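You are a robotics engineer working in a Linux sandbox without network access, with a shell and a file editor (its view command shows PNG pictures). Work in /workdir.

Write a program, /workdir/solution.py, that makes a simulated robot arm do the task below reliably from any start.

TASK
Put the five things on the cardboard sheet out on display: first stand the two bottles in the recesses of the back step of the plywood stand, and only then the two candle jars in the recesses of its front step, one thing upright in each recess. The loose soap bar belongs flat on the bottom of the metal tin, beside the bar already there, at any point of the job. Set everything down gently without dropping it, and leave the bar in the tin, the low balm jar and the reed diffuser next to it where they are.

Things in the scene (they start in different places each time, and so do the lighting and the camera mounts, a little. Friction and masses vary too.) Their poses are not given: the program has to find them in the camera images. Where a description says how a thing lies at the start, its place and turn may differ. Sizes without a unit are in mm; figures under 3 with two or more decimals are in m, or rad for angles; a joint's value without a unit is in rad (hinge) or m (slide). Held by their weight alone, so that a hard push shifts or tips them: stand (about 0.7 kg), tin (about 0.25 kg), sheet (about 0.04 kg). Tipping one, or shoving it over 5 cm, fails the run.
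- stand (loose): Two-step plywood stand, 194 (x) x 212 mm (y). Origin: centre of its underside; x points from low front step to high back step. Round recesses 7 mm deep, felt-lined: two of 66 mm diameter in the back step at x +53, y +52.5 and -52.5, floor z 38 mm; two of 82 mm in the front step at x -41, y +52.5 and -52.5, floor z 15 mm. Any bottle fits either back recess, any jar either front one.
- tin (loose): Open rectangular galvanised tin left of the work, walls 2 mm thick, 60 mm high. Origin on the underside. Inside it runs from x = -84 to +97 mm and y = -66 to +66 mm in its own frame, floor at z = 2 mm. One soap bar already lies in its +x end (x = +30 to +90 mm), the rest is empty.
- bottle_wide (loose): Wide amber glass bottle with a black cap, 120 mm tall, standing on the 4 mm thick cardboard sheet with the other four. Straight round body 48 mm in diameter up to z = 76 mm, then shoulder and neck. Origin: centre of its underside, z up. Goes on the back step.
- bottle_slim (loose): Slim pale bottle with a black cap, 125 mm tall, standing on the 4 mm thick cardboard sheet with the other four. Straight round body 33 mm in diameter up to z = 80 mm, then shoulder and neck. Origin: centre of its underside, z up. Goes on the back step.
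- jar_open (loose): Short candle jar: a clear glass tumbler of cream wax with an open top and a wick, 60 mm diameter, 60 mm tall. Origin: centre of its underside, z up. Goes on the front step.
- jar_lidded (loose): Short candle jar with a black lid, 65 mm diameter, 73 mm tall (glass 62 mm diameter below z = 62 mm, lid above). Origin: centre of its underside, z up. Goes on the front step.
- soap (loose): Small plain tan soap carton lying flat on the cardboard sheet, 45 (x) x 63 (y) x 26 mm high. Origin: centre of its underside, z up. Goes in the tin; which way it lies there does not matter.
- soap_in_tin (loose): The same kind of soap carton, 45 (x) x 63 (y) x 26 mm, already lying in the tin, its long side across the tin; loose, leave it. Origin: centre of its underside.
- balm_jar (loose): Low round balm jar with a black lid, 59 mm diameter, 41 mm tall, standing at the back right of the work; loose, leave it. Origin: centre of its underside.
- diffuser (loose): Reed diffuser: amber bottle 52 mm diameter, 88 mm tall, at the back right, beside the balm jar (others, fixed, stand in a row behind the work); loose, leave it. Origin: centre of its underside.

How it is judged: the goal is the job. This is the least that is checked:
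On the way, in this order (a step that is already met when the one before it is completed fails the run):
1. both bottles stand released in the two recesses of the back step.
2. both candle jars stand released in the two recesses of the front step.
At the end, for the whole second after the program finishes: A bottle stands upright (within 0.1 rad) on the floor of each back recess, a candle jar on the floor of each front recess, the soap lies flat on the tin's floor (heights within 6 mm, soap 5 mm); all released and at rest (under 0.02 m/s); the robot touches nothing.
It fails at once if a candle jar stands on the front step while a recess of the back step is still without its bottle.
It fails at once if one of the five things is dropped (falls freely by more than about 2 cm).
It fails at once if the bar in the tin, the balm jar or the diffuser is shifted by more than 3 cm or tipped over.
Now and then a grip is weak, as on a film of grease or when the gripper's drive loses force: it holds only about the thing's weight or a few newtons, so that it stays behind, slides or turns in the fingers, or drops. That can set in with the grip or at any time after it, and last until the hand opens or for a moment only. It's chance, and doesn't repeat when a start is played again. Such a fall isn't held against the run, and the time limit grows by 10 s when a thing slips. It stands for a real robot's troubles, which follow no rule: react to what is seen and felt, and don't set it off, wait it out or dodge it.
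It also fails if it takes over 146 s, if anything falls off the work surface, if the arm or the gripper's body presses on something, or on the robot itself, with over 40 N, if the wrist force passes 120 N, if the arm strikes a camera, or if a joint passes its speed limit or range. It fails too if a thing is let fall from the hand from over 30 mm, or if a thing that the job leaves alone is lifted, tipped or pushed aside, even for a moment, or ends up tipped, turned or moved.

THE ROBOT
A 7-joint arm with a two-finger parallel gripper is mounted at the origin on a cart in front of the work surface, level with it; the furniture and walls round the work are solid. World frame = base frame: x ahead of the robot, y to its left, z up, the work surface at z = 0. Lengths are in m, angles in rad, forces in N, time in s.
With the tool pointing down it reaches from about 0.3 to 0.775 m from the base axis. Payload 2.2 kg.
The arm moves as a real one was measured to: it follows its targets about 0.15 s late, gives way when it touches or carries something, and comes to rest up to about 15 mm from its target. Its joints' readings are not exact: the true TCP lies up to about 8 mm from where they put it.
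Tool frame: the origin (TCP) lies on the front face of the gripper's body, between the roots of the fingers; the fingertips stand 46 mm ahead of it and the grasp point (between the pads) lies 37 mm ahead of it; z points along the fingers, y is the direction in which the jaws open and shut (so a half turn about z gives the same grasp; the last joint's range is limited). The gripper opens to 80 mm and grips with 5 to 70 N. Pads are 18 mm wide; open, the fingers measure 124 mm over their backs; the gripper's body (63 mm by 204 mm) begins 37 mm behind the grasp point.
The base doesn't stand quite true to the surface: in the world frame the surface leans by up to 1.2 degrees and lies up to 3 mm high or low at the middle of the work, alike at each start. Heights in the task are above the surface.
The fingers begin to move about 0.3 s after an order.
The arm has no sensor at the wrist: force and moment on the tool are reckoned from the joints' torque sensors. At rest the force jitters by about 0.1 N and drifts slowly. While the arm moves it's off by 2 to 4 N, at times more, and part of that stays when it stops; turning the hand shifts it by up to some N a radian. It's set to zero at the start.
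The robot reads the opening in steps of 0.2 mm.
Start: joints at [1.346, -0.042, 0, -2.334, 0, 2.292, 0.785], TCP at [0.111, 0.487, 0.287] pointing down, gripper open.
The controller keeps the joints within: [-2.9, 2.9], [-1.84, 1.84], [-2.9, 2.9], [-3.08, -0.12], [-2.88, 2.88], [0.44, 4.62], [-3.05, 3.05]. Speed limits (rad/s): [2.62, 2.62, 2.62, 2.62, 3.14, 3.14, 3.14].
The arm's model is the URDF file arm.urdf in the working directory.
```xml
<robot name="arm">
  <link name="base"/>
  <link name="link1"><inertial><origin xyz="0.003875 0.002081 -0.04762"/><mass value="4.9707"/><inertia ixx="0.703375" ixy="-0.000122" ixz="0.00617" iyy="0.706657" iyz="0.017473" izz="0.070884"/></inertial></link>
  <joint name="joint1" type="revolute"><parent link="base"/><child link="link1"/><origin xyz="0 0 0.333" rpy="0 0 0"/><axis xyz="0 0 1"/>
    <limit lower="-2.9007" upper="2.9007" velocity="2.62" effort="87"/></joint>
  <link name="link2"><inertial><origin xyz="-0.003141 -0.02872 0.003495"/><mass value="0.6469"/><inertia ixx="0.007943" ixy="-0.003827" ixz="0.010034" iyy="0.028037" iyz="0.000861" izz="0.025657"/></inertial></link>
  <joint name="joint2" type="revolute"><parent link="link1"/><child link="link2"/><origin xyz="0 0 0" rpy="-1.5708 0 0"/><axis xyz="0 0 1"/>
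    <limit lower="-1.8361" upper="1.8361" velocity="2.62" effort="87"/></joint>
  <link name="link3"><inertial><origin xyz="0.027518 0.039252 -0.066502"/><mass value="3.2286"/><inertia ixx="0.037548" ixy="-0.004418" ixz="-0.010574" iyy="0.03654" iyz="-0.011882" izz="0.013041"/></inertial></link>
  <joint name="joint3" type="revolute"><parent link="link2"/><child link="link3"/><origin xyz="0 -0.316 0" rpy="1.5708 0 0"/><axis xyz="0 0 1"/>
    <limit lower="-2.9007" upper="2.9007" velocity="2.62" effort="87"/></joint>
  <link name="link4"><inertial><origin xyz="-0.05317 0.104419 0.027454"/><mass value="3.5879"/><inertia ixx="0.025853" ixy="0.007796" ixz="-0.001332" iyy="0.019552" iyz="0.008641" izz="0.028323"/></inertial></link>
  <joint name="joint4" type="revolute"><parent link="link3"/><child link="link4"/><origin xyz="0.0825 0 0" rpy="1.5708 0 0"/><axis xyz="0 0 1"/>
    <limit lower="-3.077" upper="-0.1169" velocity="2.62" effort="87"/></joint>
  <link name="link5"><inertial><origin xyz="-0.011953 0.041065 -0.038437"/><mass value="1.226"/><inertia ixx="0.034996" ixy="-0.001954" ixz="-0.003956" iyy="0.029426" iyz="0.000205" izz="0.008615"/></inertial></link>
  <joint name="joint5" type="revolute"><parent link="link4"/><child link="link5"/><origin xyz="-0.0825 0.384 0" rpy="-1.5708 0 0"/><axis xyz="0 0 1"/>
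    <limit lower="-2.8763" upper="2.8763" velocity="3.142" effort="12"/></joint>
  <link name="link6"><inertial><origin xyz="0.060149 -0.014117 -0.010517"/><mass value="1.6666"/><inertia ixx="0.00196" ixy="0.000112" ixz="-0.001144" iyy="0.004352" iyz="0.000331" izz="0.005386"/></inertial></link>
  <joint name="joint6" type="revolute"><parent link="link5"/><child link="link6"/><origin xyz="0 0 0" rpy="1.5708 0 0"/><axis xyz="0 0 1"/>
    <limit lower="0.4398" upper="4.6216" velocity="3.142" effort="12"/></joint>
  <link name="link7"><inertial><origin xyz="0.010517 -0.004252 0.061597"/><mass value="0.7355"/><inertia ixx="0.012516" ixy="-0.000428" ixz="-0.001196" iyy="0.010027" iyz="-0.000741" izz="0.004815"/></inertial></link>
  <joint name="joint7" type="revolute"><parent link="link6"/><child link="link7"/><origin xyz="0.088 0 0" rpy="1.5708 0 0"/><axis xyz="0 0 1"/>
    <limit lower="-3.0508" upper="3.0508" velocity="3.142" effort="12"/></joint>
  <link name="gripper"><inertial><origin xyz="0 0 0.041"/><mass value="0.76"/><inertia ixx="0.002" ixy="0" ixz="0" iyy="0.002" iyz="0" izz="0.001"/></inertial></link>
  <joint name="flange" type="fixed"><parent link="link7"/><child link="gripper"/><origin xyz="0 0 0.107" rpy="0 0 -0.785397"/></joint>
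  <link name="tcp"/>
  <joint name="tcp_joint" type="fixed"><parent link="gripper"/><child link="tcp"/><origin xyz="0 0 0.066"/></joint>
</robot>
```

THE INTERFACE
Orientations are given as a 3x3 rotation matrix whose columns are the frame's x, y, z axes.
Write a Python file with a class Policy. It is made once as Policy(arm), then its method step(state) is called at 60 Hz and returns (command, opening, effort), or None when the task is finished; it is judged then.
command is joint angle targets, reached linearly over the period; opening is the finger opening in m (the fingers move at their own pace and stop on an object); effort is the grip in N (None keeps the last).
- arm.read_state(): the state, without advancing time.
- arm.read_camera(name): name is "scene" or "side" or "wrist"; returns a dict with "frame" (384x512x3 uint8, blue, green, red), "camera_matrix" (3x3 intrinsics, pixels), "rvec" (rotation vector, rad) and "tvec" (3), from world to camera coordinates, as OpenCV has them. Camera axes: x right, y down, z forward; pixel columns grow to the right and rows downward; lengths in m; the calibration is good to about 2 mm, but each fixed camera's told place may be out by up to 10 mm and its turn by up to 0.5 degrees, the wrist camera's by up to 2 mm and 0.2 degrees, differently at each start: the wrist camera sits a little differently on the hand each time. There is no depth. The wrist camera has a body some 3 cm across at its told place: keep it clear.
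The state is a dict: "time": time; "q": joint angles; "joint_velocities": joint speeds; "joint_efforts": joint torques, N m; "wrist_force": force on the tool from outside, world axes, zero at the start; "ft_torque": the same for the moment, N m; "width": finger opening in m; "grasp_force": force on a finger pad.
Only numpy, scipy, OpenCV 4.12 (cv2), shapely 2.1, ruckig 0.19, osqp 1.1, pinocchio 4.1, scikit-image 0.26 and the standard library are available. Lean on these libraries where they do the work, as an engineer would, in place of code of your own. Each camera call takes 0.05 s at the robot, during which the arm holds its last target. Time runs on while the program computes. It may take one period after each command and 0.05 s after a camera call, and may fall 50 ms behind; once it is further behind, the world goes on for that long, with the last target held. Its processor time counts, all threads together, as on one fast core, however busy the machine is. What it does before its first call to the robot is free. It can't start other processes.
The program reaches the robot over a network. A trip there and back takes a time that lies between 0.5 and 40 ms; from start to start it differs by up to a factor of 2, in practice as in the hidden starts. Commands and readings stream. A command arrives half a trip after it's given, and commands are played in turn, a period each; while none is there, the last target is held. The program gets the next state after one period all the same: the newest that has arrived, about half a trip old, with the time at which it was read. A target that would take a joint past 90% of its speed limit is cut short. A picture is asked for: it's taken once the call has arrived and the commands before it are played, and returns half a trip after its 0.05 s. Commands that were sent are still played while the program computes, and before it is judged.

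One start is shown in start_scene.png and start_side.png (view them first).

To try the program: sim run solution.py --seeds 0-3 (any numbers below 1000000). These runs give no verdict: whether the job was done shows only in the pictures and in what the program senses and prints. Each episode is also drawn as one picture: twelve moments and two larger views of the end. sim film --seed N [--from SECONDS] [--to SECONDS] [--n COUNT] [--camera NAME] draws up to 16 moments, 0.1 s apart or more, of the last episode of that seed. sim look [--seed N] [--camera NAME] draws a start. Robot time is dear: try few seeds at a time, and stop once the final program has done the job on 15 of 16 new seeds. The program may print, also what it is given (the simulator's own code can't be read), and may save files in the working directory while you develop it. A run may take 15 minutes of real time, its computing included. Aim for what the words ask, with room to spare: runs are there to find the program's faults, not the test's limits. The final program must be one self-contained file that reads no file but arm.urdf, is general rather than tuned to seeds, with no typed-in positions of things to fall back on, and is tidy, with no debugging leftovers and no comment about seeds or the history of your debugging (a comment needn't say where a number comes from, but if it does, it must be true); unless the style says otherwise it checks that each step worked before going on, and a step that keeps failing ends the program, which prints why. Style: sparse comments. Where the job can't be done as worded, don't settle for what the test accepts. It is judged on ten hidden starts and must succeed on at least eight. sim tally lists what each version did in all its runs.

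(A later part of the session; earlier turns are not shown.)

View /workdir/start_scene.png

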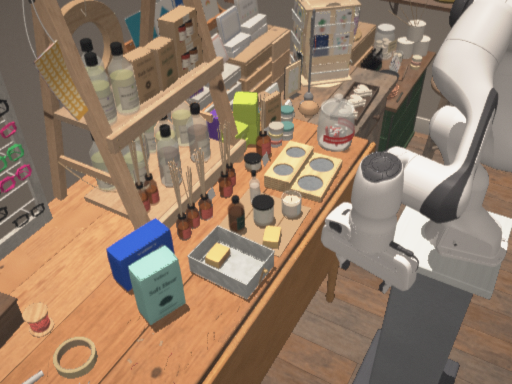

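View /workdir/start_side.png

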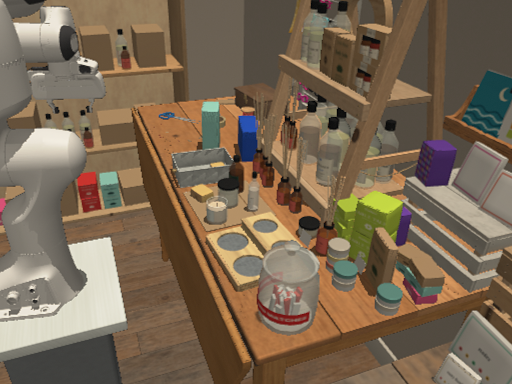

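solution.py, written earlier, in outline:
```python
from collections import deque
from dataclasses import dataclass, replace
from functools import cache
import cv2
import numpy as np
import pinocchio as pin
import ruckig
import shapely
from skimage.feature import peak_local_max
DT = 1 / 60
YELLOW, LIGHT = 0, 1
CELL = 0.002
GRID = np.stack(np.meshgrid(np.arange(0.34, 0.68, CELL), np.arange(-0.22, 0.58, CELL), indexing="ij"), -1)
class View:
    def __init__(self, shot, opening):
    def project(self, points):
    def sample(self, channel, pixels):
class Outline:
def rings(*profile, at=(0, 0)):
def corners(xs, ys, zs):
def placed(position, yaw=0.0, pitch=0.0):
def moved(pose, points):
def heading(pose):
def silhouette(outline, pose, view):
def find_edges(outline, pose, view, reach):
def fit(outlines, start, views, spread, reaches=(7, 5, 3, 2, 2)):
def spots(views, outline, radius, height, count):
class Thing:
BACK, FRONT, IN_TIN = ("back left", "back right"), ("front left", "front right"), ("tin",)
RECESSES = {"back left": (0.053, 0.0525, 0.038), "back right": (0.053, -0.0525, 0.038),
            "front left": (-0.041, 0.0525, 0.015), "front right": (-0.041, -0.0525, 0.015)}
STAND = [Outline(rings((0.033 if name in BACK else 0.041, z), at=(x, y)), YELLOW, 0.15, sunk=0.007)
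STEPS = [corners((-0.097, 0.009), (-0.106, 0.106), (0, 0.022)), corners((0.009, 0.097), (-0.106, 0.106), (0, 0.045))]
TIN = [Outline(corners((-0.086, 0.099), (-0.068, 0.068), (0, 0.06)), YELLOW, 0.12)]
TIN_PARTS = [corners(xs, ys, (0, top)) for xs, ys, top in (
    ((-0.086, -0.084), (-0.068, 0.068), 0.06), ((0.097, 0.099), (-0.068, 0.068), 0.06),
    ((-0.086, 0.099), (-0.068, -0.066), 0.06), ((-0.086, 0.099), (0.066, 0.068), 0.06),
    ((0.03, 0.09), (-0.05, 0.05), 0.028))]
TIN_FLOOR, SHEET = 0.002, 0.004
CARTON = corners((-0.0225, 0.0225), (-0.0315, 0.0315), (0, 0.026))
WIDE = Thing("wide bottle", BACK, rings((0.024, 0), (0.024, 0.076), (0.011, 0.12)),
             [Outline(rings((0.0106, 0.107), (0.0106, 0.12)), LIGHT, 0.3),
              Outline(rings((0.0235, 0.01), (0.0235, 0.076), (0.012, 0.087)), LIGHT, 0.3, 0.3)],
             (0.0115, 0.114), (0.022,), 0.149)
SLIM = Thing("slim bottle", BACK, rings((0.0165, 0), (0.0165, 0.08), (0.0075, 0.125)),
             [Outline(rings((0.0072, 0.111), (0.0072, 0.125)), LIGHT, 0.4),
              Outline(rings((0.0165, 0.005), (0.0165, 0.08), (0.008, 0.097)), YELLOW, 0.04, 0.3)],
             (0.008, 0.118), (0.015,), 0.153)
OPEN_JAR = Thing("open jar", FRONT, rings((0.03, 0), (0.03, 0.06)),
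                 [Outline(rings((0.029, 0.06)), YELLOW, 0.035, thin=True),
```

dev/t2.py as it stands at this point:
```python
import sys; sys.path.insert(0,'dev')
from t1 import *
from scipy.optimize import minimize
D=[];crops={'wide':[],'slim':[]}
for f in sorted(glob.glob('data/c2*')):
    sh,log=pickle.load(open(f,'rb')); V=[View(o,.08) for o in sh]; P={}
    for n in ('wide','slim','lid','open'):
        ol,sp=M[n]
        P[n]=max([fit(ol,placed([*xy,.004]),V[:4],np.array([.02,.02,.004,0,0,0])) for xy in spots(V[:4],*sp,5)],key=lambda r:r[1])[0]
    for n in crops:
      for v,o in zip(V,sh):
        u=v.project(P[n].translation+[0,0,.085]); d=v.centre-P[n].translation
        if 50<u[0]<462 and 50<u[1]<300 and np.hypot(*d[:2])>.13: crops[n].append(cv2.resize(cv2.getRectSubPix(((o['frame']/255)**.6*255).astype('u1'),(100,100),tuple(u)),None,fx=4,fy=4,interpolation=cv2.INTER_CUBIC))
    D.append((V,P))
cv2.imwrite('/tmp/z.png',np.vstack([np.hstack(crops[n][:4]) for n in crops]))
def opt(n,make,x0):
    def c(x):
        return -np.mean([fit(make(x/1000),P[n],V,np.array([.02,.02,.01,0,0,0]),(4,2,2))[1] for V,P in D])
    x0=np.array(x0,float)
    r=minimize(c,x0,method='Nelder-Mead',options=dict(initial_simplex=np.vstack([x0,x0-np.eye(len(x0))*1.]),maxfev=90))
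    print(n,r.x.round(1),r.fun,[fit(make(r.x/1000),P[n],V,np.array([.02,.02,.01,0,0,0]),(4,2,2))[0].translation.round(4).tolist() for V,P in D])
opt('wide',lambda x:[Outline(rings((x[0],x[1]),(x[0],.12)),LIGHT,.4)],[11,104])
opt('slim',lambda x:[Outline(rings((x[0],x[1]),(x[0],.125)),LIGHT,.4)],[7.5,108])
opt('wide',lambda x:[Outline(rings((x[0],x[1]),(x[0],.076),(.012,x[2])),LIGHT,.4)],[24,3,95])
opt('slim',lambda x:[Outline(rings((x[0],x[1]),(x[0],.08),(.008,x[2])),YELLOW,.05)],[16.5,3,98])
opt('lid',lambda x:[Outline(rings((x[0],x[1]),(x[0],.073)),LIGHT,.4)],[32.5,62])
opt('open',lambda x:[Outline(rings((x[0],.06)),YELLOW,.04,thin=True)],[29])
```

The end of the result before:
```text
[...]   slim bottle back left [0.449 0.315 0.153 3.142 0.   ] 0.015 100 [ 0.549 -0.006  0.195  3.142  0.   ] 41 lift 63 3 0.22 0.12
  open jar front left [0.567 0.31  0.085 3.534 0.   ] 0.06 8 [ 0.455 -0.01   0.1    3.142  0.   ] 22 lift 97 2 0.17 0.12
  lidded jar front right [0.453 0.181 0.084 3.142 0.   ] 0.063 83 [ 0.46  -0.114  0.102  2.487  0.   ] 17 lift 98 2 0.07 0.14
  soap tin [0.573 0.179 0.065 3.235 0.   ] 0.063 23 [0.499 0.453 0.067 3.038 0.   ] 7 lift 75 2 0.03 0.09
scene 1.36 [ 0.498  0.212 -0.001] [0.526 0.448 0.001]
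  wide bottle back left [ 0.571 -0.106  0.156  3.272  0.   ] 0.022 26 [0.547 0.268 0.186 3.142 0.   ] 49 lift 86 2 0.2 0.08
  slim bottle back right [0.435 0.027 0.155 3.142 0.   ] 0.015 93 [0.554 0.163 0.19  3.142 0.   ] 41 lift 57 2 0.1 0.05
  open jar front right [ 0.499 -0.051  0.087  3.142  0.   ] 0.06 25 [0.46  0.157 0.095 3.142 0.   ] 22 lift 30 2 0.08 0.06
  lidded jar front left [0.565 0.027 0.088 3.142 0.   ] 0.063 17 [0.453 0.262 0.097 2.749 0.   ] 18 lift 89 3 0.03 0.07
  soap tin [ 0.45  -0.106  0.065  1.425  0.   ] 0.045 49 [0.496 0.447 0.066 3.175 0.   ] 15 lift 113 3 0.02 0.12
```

```bash
cd /workdir; cat > dev/logged.py <<'E'
import sys,pickle,time,os,traceback; sys.path.insert(0,'/workdir')
import numpy as np
import solution as S
np.set_printoptions(linewidth=200,suppress=True,precision=1)
_fit=S.fit
def fit(o,start,views,*a,**k):
    p,s=_fit(o,start,views,*a,**k)
    if len(views)==1 and VERB: print('     fit',(p.translation*1000),((p.translation-start.translation)*1000),round(s,2))
    return p,s
VERB=True
S.fit=fit
class Arm:
    def __init__(s,arm,P): s.a=arm; s.P=P
    def read_state(s): return s.a.read_state()
    def read_camera(s,n):
        o=s.a.read_camera(n); s.P.shots.append(dict(o,st=s.P.state)); return o
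class Policy(S.Policy):
    def __init__(s,arm):
        s.shots=[]; s.log=[]; s.fn=f'data/r_{int(time.time())%100000:05d}_{os.getpid()}.pkl'; print(s.fn); super().__init__(Arm(arm,s))
    def close(s):
        e=(s.tcp().translation-s.pose[:3])*1000
        yield from super().close()
        s.say(f'   closed {s.state["width"]*1000:.1f} F {s.state["grasp_force"]:.1f} err {e} force {s.force()}')
        yield from s.look()
    def touch_down(s,low):
        yield from s.look()
        yield from super().touch_down(low)
        s.say(f'   touched {(s.tcp().translation[2]-low-.012)*1000:.1f} err {(s.tcp().translation-s.pose[:3])*1000} w {s.state["width"]*1000:.1f}')
    def step(s,st):
        try: r=super().step(st)
        except Exception: traceback.print_exc(file=sys.stdout); r=None
        if r is None: pickle.dump((s.shots,s.log),open(s.fn,'wb'))
        else: s.log.append((st,s.pose.copy(),s.opening,s.tcp().translation))
        return r
E
sim run dev/logged.py --seeds 0-1
```

```text
seed 0: ran (70.42 s, 1.41 s of it while the program computed)
  peaks (forces smoothed over 0.04 s; joint_speed as a share of its limit): {'wrist_N': 4.49, 'joint_speed': 0.6}
  printed:
    data/r_15003_1736.pkl
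         fit [ 552.8 -121.4    6. ] [-1.6  3.   0.8] 0.79
      12.1 s     closed 25.8 F 36.1 err [-0.4 -0.5 -0.8] force [-8.8 -8.8 -1.4]
      17.9 s     touched -2.4 err [ 0.6 -1.2  1. ] w 25.8
         fit [553.2 255.2  35.5] [-0.7 -1.2  0.1] 0.83
      19.5 s  wide bottle: back left
         fit [444.   10.3   3.2] [0.7 1.1 0.4] 0.8
      24.2 s     closed 16.5 F 37.9 err [ 0.2  0.1 -0.8] force [-8.4 -6.9 -0.9]
      28.4 s     touched -1.1 err [ 0.1 -0.4  1. ] w 16.5
         fit [549.2 151.6  36.6] [-0.6 -0.7 -0.1] 0.82
      30.1 s  slim bottle: back right
         fit [564.8   7.4   8.7] [-1.3  2.1  1. ] 0.66
      34.9 s     closed 58.2 F 39.9 err [ 0.1 -0.8 -0.7] force [-8.5 -6.8  0.3]
      40.1 s     touched 1.9 err [ 0.2 -0.6  1.1] w 58.4
         fit [455.8 155.8  16.8] [-0.1  0.3  0.1] 0.64
      41.8 s  open jar: front right
         fit [ 440.9 -118.2    7.8] [-0.2  1.1  1.6] 0.91
      46.5 s     closed 61.0 F 40.0 err [ 0.2  0.2 -0.6] force [-8.3 -1.9 -0.1]
      52.4 s     touched -0.2 err [-0.8  0.8  1.1] w 61.0
         fit [458.9 262.6  14.2] [ 0.5  0.8 -0.5] 0.89
      54.1 s  lidded jar: front left
         fit [504.8 -53.7   6. ] [-2.3  0.   1.3] 0.85
      60.1 s     closed 44.8 F 39.9 err [-0.2 -0.5 -0.7] force [-1.9  0.7 -0.6]
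      67.4 s     touched -4.2 err [-0.6 -0.1  1.1] w 44.8
         fit [471.2 438.4  -1.3] [ 0.2  0.7 -0.4] 0.88
      69.0 s  soap: tin
      69.0 s  done
seed 1: ran (56.43 s, 1.12 s of it while the program computed)
  peaks (forces smoothed over 0.04 s; joint_speed as a share of its limit): {'wrist_N': 7.6, 'joint_speed': 0.6}
  printed:
    data/r_15004_1737.pkl
         fit [435.1 -89.6   4.7] [0.1 0.7 0.6] 0.82
      11.8 s     closed 25.1 F 35.3 err [ 0.   0.2 -0.7] force [ 1.2  7.6 -2. ]
      17.6 s     touched -2.0 err [ 0.6 -0.9  1. ] w 25.1
         fit [567.5 285.2  35.8] [-0.2 -1.7  0.1] 0.84
      19.2 s  wide bottle: back left
         fit [560.3  50.4   4.5] [-1.7  1.6  0.3] 0.82
      23.9 s     closed 16.1 F 38.1 err [-0.1 -0.4 -0.6] force [0.7 8.8 0.4]
      27.9 s     touched 2.0 err [-0.3 -0.3  1. ] w 14.5
         fit [570.6 185.1  39.3] [-4.8  2.3 -0.4] 0.8
      29.6 s  slim bottle: back right
         fit [499.4 -21.8   7.6] [-0.9  0.9  1.2] 0.73
      34.5 s     closed 58.7 F 40.0 err [ 0.4  0.  -0.5] force [1.3 6.8 0.8]
      39.3 s     touched 1.4 err [-0.  -0.6  1.1] w 58.7
         fit [481.7 173.5  16.4] [-0.2 -1.4  0.3] 0.67
      41.0 s  open jar: front right
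         fit [440.2  43.8   4.8] [-1.1  1.2  2.2] 0.9
      45.4 s     closed 60.5 F 40.0 err [ 0.1 -1.8 -0.4] force [ 0.7  6.6 -0.4]
      50.5 s     touched -0.9 err [-0.5  0.   1.1] w 60.5
         fit [472.4 279.3  14. ] [-0.4 -0.8  0.2] 0.9
      52.2 s  lidded jar: front left
         fit [560.9 -93.9   5. ] [ 1.8 -1.1  0.1] 0.05
      55.0 s  giving up: the soap is not where it was seen
seed 0 drawn, picture: /workdir/pics/film_11_0.png
seed 1 drawn, picture: /workdir/pics/film_11_1.png
2 run
```

View /workdir/pics/film_11_0.png

```bash
cd /workdir; cat > dev/shots.py <<'E'
import sys,pickle,cv2,numpy as np
sh,log=pickle.load(open(sys.argv[1],'rb'))
a,b=(int(sys.argv[2]),int(sys.argv[3])) if len(sys.argv)>2 else (0,99)
ims=[]
for i,o in list(enumerate(sh))[a:b]:
    im=((o['frame']/255)**.75*255).astype('u1'); cv2.putText(im,f"{i} {o['st']['time']:.1f}",(5,20),0,.7,(0,255,0),2); ims.append(im)
while len(ims)%4: ims.append(ims[0]*0)
cv2.imwrite('/tmp/z.png',np.vstack([np.hstack(ims[i:i+4]) for i in range(0,len(ims),4)]))
E
python3 dev/shots.py data/r_15003_1736.pkl 4 24; cp /tmp/z.png /tmp/a.png; python3 dev/shots.py data/r_15004_1737.pkl
```

View /tmp/a.png

View /tmp/z.png

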